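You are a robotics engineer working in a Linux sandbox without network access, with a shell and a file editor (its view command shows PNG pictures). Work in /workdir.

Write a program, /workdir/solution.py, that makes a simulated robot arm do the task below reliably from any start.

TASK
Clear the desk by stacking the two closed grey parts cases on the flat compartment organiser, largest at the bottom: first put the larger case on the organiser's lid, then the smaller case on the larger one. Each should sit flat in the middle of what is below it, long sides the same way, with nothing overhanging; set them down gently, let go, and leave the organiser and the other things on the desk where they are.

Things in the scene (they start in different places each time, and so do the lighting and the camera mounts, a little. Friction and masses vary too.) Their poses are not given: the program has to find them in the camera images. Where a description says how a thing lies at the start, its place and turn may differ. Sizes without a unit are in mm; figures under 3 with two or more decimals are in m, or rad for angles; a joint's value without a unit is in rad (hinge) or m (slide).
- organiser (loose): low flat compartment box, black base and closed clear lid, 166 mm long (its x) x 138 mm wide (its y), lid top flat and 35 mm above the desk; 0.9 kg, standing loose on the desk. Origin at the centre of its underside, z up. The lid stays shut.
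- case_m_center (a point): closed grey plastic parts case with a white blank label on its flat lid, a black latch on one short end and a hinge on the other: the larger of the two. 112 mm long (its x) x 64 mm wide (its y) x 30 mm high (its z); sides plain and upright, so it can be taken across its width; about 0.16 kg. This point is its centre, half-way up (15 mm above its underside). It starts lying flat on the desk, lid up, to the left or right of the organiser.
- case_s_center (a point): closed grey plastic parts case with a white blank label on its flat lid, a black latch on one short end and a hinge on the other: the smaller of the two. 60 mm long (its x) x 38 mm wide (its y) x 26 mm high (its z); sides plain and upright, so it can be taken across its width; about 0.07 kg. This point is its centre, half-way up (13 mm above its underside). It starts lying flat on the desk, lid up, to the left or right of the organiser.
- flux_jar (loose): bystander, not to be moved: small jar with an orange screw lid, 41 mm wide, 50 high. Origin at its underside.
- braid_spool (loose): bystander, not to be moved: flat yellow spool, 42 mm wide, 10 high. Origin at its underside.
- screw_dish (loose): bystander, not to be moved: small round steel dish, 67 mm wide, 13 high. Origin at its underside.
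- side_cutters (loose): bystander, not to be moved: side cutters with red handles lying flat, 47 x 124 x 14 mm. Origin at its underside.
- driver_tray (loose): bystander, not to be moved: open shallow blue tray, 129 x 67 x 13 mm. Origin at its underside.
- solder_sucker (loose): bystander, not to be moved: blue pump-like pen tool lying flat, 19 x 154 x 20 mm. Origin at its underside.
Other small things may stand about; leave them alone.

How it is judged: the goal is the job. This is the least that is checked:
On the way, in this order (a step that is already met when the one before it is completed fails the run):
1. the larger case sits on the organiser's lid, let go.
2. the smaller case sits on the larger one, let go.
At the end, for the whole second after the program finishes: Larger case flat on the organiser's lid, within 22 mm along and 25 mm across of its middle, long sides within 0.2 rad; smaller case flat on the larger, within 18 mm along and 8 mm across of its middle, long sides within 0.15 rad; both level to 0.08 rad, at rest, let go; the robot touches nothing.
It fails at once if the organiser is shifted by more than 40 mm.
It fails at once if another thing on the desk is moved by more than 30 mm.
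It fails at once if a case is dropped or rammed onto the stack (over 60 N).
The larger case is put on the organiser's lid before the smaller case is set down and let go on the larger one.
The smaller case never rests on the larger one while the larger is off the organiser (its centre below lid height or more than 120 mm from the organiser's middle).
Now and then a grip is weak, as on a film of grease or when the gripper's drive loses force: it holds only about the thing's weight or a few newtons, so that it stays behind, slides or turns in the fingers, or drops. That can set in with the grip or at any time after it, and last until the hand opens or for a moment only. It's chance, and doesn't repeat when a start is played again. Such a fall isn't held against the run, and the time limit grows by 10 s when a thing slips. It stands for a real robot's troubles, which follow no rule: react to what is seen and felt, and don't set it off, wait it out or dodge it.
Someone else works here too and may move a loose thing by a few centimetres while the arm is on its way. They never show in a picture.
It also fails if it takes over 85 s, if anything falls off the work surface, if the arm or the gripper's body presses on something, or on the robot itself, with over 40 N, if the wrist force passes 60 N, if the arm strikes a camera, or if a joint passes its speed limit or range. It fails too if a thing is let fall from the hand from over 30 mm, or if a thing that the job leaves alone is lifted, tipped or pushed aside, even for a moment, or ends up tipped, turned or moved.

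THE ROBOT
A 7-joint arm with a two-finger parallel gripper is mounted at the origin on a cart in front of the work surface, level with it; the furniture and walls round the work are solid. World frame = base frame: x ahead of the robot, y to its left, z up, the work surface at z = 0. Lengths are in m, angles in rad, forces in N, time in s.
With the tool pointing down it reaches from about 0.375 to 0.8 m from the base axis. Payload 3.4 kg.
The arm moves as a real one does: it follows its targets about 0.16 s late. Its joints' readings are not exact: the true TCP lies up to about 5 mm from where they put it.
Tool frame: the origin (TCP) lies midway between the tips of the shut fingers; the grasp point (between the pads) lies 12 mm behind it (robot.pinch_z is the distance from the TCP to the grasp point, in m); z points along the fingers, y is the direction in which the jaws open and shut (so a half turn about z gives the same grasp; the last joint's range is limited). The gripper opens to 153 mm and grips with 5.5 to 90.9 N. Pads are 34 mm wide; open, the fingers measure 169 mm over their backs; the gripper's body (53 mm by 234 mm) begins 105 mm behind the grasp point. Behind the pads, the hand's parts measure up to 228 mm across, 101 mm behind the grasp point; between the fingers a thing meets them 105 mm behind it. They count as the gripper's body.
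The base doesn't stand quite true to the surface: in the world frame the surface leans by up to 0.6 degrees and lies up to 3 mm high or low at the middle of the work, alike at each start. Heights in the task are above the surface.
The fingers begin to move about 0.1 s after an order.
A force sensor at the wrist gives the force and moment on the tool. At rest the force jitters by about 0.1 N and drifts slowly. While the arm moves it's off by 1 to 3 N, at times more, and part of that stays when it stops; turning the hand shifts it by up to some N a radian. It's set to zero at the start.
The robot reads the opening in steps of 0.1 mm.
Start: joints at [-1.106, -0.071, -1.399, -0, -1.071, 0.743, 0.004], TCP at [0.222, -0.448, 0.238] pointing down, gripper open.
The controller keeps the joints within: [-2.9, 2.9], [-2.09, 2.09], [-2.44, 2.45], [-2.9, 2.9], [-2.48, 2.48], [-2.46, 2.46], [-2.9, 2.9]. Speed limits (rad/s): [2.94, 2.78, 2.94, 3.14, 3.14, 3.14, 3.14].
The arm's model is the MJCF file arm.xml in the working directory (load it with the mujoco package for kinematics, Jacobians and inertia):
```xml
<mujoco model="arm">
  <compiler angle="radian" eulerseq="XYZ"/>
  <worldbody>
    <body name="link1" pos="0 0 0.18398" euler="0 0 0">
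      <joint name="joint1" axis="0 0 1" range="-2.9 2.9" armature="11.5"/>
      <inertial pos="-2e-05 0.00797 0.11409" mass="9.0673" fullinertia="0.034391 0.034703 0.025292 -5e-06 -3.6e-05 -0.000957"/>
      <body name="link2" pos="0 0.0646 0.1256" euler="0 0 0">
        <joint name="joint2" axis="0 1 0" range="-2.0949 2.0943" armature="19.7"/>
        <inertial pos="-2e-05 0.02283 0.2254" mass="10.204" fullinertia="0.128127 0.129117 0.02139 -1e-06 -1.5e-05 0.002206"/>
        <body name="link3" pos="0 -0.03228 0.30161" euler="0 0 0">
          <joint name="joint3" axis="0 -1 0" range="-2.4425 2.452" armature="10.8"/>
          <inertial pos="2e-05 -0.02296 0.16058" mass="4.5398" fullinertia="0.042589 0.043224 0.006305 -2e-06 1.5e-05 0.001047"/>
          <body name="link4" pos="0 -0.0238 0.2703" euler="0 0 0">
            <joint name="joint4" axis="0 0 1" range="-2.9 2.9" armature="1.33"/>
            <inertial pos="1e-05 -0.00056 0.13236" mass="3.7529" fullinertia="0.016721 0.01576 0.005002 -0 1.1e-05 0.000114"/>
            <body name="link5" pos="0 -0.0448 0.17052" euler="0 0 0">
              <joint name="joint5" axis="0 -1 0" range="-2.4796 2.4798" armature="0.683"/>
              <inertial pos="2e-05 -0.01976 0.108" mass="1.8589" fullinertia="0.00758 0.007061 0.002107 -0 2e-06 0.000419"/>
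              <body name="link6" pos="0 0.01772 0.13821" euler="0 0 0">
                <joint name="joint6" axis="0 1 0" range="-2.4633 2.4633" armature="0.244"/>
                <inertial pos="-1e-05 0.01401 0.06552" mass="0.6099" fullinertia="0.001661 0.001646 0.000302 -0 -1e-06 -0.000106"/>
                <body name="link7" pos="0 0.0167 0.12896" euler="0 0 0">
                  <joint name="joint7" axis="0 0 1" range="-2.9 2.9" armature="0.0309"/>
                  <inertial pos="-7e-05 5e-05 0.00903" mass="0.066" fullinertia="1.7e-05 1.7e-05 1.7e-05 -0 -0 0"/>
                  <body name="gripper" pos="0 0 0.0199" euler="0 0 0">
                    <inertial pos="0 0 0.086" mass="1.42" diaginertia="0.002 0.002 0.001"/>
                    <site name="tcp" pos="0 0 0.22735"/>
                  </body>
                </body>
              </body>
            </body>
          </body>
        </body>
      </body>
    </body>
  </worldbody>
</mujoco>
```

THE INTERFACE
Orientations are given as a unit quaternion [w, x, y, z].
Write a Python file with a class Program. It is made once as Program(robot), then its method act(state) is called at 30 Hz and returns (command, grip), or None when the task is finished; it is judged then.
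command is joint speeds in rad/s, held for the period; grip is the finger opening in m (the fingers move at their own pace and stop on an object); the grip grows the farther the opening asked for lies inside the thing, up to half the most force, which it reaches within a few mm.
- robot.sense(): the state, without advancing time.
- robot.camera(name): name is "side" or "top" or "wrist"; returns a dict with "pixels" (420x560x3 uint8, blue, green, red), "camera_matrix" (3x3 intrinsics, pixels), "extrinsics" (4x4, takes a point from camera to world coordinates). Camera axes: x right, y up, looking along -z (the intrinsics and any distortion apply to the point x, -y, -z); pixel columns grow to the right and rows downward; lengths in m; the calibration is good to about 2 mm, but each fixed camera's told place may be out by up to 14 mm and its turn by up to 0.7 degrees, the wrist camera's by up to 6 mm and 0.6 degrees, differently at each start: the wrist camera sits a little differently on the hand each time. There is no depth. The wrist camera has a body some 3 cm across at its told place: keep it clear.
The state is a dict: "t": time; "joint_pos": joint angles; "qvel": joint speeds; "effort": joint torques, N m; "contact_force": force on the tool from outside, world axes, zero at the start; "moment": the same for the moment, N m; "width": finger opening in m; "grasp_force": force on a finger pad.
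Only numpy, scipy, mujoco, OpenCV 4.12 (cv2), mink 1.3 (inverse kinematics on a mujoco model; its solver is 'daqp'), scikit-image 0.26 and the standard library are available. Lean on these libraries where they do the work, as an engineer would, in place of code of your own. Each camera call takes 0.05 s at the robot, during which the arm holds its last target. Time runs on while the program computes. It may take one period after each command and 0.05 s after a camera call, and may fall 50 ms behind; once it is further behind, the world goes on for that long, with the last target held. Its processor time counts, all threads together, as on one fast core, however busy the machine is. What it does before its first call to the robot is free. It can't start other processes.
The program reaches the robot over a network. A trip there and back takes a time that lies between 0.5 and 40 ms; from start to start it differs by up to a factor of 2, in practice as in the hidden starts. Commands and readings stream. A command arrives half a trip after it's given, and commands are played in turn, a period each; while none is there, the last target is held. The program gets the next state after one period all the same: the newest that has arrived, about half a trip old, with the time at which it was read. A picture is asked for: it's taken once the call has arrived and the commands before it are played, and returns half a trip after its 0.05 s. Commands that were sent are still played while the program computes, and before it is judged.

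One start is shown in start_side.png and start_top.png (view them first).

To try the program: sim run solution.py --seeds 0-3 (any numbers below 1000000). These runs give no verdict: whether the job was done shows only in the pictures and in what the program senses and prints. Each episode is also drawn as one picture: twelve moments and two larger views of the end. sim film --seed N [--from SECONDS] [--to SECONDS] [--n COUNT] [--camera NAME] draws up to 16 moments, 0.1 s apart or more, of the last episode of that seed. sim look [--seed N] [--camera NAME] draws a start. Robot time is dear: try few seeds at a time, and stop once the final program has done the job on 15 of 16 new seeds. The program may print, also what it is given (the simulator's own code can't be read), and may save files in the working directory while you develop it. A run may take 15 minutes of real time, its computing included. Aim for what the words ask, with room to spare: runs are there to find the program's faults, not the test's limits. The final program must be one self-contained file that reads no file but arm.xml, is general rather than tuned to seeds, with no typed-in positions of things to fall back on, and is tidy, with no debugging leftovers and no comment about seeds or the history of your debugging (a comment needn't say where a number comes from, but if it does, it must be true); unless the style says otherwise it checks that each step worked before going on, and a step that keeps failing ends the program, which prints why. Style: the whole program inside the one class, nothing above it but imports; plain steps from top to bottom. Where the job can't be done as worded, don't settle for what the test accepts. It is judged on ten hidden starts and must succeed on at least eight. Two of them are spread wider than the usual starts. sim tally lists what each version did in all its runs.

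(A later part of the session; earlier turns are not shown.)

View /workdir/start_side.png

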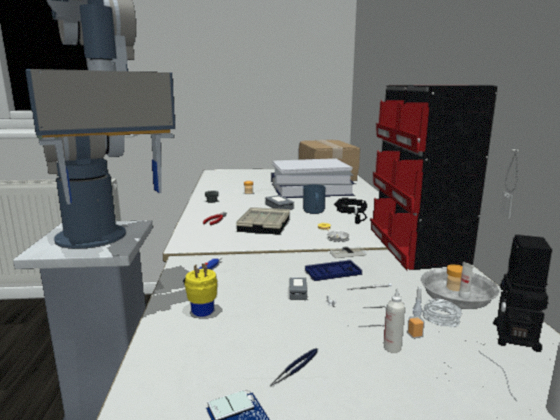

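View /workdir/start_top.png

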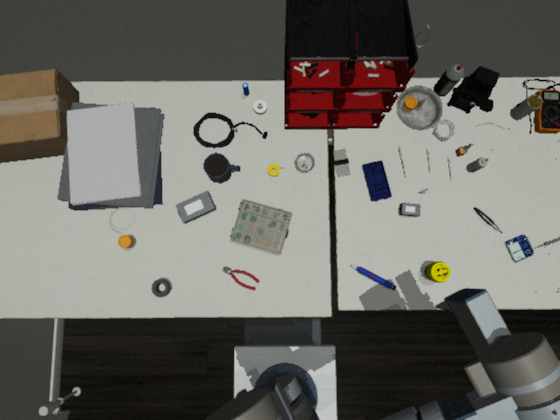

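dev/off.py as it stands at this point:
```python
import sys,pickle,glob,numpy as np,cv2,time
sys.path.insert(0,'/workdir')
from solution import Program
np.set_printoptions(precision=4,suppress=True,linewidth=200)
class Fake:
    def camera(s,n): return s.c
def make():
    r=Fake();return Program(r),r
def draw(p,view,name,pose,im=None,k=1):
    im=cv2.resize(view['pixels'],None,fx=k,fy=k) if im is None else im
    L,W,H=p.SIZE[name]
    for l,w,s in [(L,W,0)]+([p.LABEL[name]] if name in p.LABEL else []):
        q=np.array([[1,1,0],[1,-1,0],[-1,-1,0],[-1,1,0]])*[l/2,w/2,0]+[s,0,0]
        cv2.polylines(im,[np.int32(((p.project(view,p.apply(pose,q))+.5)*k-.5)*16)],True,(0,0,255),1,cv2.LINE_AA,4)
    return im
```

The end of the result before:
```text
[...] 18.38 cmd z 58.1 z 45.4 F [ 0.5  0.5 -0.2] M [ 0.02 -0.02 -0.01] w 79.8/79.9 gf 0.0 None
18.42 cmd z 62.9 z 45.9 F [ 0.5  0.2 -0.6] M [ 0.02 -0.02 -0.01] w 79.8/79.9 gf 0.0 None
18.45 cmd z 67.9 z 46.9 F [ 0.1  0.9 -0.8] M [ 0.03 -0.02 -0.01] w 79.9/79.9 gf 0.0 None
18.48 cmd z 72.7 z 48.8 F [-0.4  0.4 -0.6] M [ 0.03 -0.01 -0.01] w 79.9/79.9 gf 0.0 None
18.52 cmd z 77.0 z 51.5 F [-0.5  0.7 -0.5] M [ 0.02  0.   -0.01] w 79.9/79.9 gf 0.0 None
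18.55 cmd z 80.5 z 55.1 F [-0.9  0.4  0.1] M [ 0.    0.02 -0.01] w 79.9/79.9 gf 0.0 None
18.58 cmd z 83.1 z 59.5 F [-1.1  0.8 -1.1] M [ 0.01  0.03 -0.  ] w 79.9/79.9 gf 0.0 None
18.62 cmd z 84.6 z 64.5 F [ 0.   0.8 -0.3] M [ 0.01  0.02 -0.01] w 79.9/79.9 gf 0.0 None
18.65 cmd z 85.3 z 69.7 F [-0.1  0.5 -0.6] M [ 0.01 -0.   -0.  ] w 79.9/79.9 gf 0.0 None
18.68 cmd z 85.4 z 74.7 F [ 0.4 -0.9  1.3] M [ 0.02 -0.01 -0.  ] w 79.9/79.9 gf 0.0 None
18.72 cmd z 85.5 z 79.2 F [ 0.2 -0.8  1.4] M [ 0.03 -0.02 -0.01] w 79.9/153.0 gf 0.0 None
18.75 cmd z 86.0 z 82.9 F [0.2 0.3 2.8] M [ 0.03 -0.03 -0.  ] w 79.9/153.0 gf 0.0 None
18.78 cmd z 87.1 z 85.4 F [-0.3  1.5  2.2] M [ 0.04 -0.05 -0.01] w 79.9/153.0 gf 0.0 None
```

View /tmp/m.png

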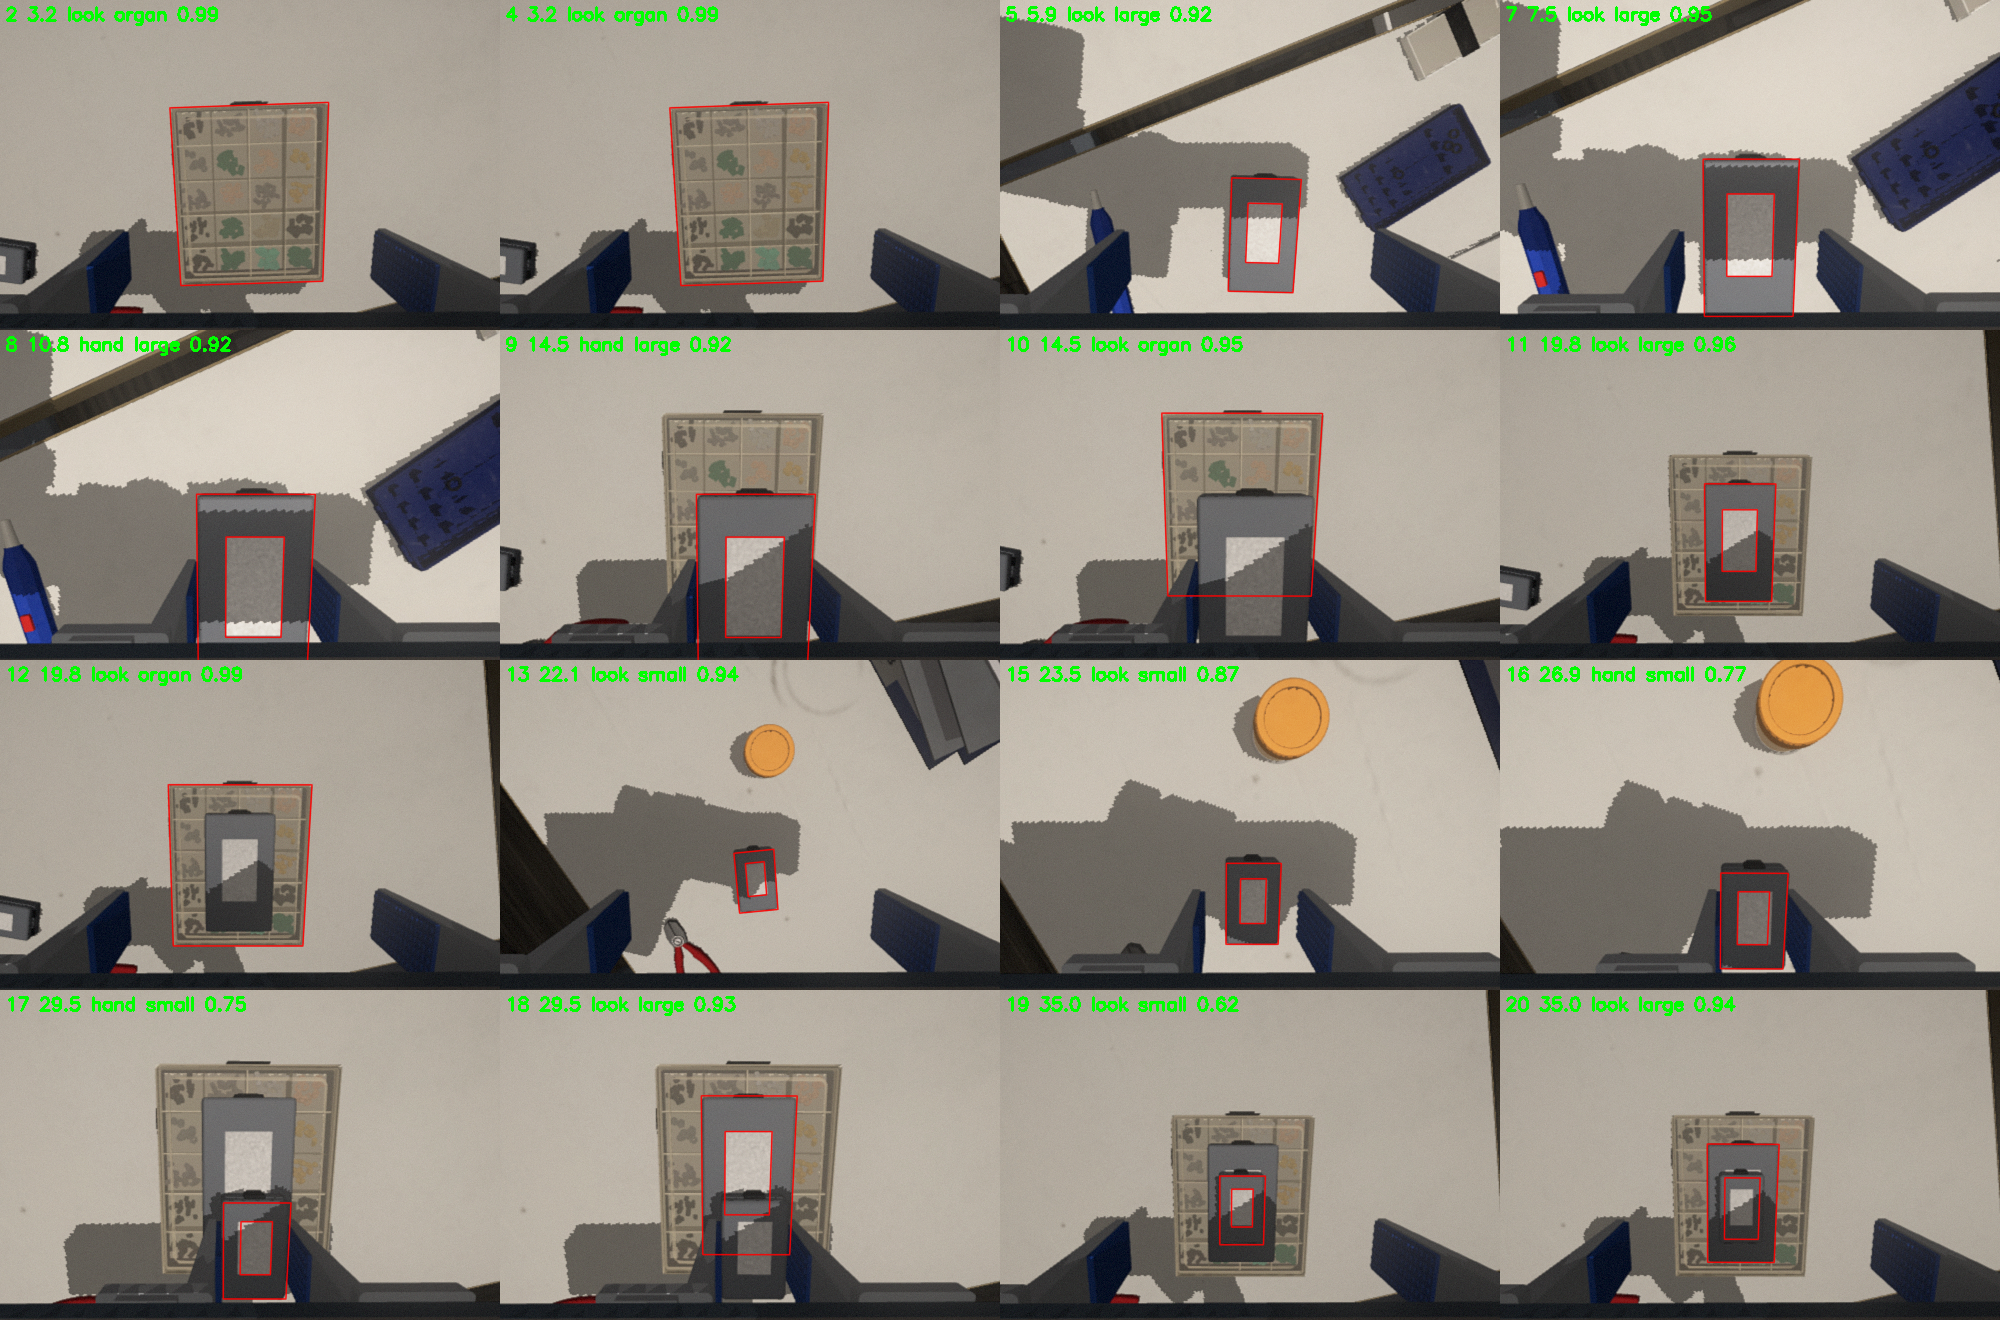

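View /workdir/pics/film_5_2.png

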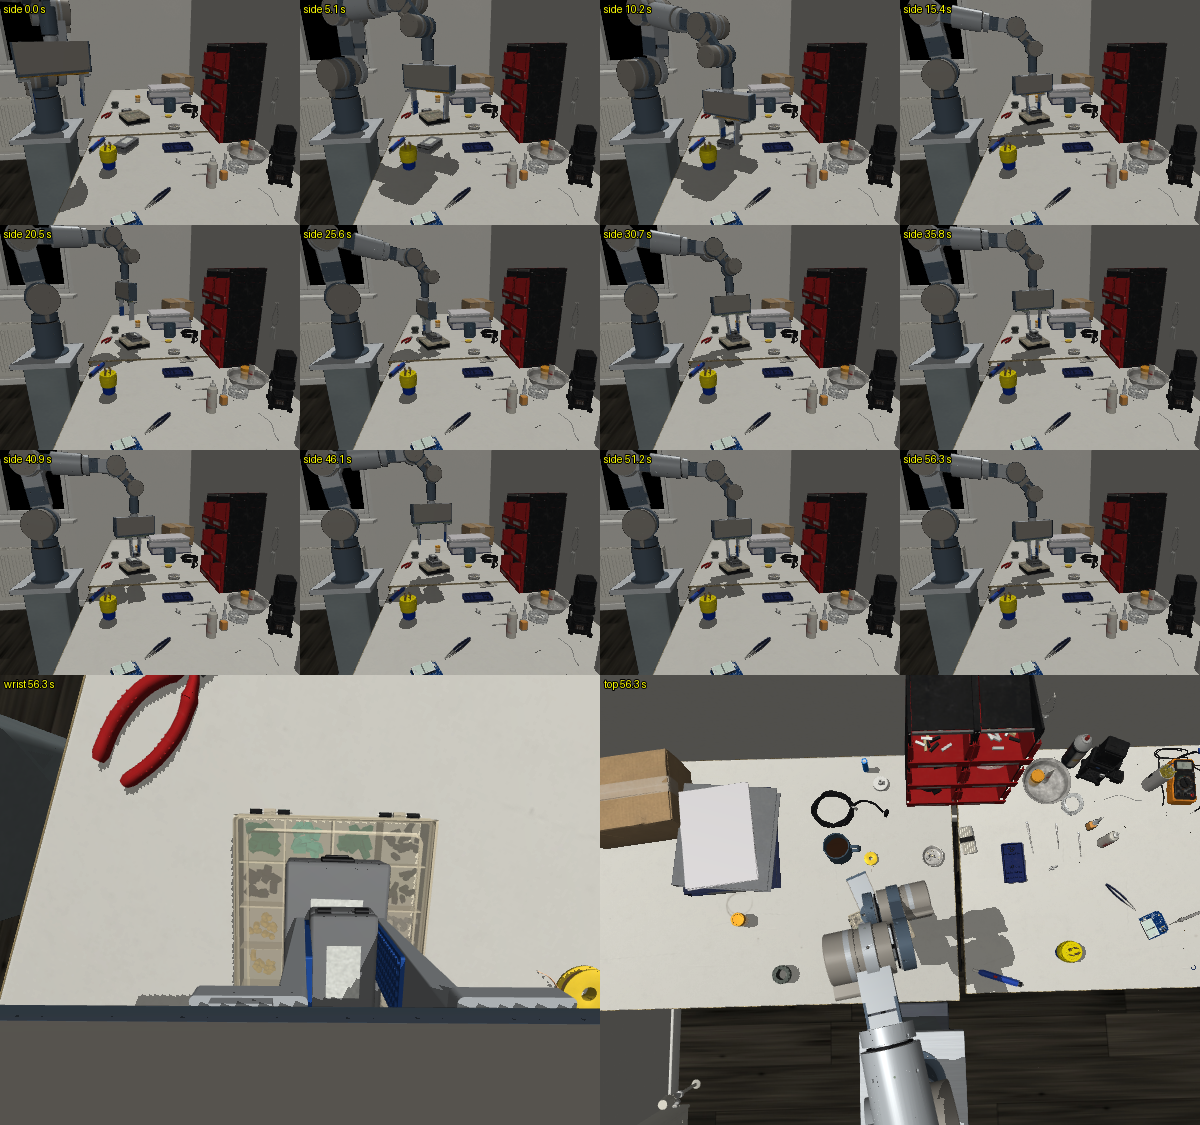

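```bash
cd /workdir; cat > dev/meas.py <<'E'
from off import *
D=pickle.load(open(sorted(glob.glob('data/r*'))[0],'rb'));p,r=make();p.mount=D['mount'];o=[]
for L in D['looks']:
    if L['shot'] not in (7,8,9,15,16,17):continue
    n,r.c,p.state=D['shots'][L['shot']];p.camera_error=L['before']['camera_error'];v=p.picture('wrist')
    T=L['pose'] if L['kind']=='look' else v['tool']@L['pose']
    T=p.transform(T[:3,3],__import__('scipy').spatial.transform.Rotation.from_euler('z',p.yaw(T)))
    res=.0002 if L['shot']<10 else .000125
    A=T@np.array([[0,-res,330*res],[-res,0,330*res],[0,0,0],[0,0,1]])
    im=cv2.warpPerspective(v['pixels'],v['matrix']@A,(660,660),flags=cv2.INTER_CUBIC|cv2.WARP_INVERSE_MAP)
    im=np.uint8(255*(im/255)**.6);l,w,_=p.SIZE[L['name']];a,b,s=p.LABEL[L['name']]
    for l,w,s in[(l,w,0),(a,b,s)]: cv2.rectangle(im,(int(330-w/2/res),int(330-(s+l/2)/res)),(int(330+w/2/res),int(330-(s-l/2)/res)),(0,0,255))
    o.append(im)
cv2.imwrite('/tmp/m.png',np.vstack([np.hstack(o[:3]),np.hstack(o[3:])]))
n,r.c,p.state=D['shots'][3];v=p.picture('wrist');w=v['layers'][200:320,130:500,1]
cv2.imwrite('/tmp/n.png',cv2.resize(np.vstack([v['pixels'][200:320,130:500],cv2.cvtColor(np.uint8(np.clip(-w*200+30,0,255)),8)]),None,fx=4,fy=4,interpolation=0))
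E
python dev/meas.py
```

View /tmp/m.png

View /tmp/n.png

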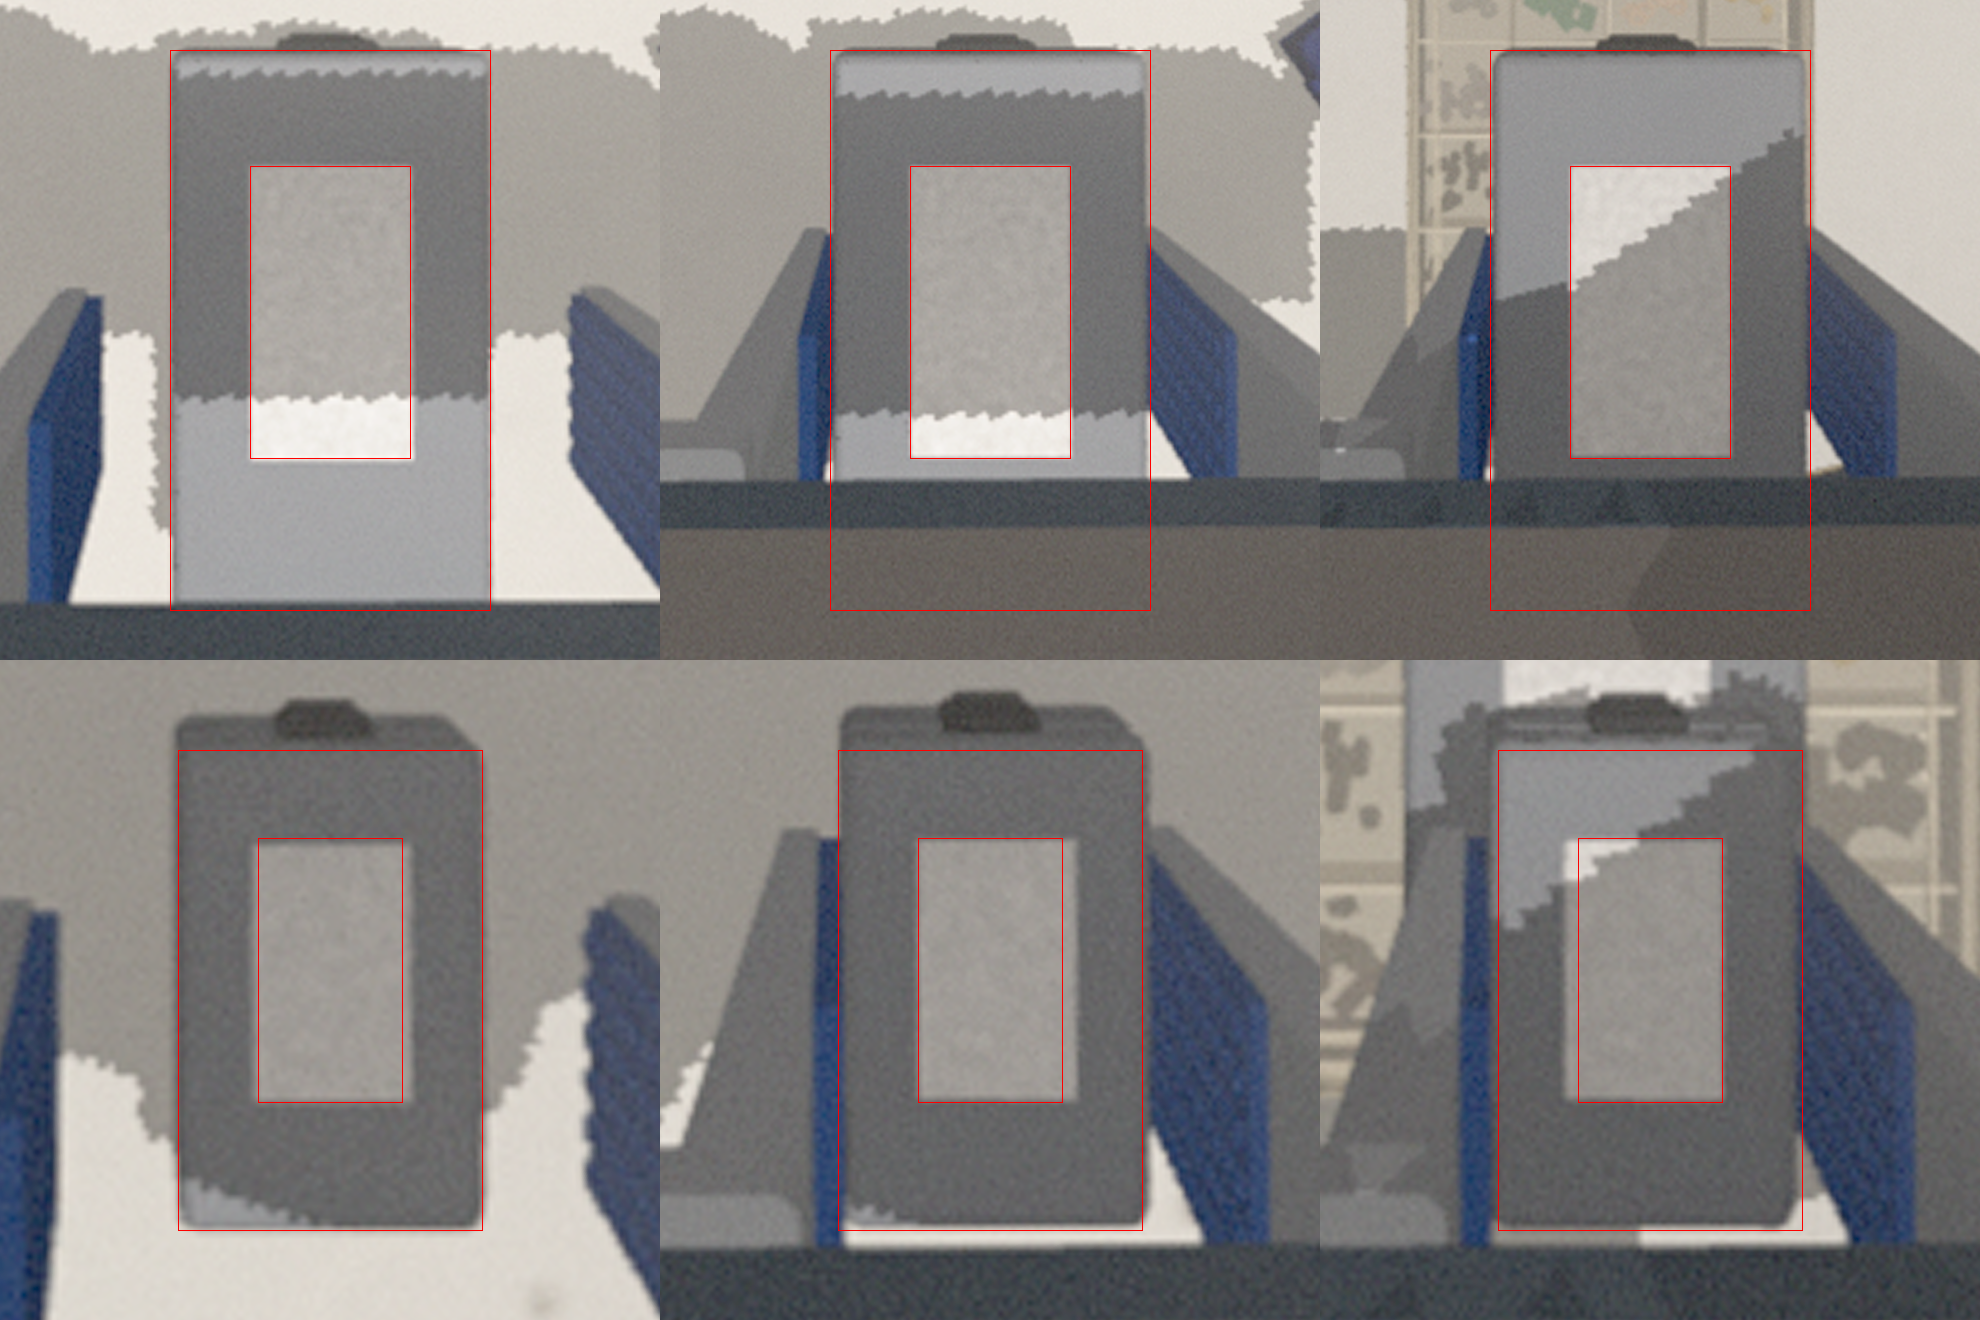

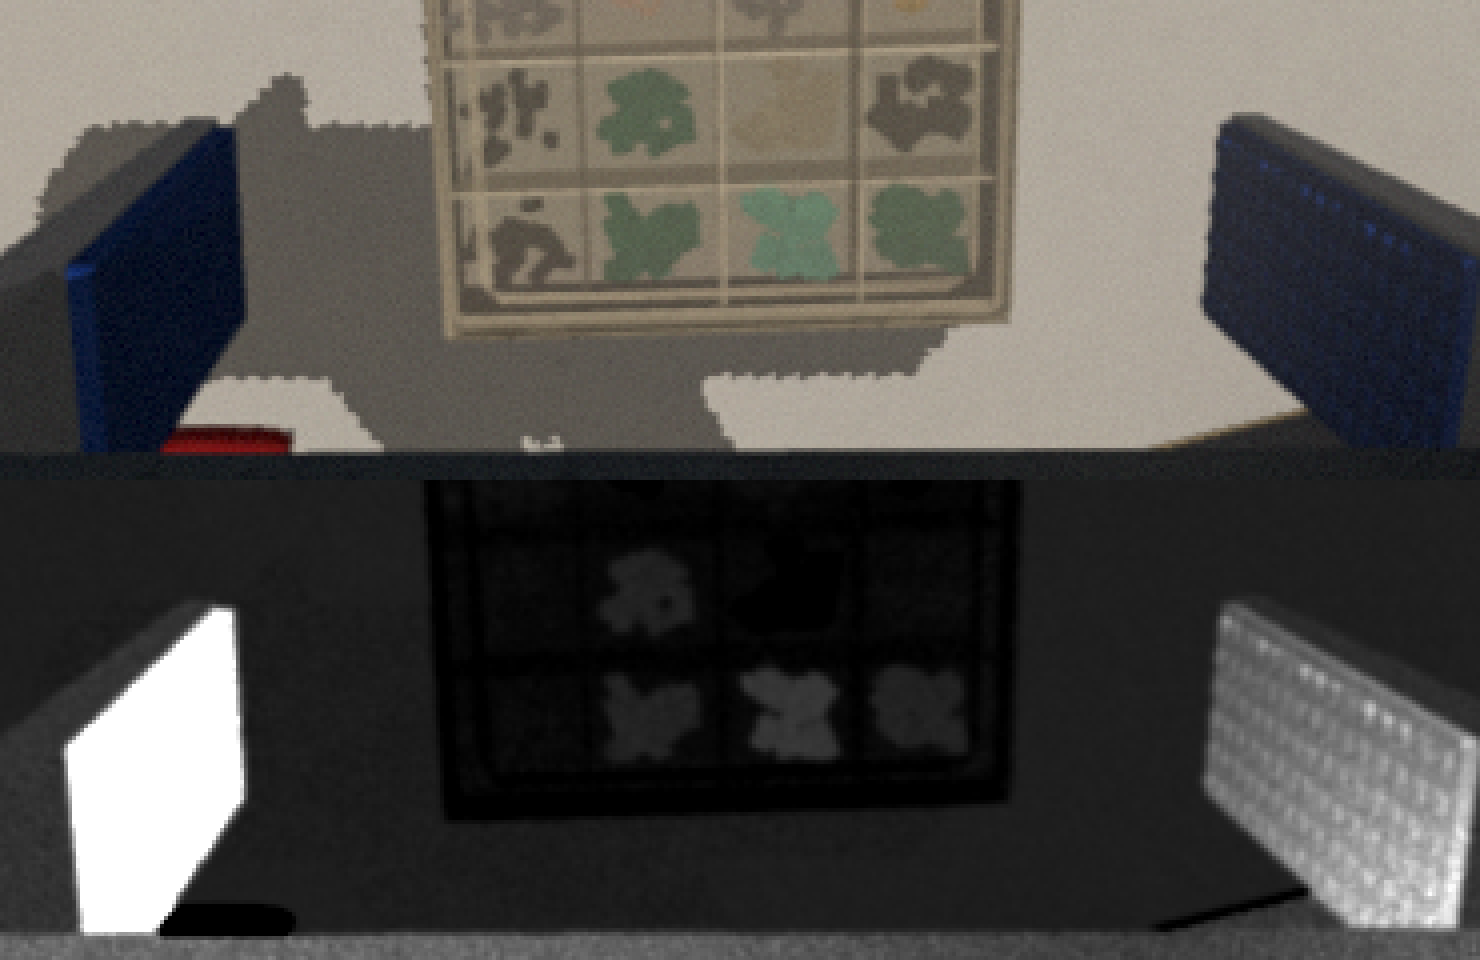

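```bash
cd /workdir; python - <<'E'
import pickle,glob,cv2,numpy as np
d=pickle.load(open(sorted(glob.glob('data/p*.pkl'))[1],'rb'))
c=d['side'];P=c['camera_matrix']@np.diag([1,-1,-1])@np.linalg.inv(c['extrinsics'])[:3]
im=cv2.resize(c['pixels'],None,fx=4,fy=4,interpolation=cv2.INTER_CUBIC)
for x,y in[(.375,-.45),(.73,.23),(.62,.45),(.51,.55),(.34,.40)]:
    for z in np.arange(0,.15,.02):
        q=P@[x,y,z,1];q=(q[:2]/q[2]+.5)*4;cv2.circle(im,(int(q[0]),int(q[1])),3,(0,0,255) if round(z*100)%10 else (0,255,0),-1)
cv2.imwrite('/tmp/m.png',im[400:1400,600:1700])
E
```

View /tmp/m.png

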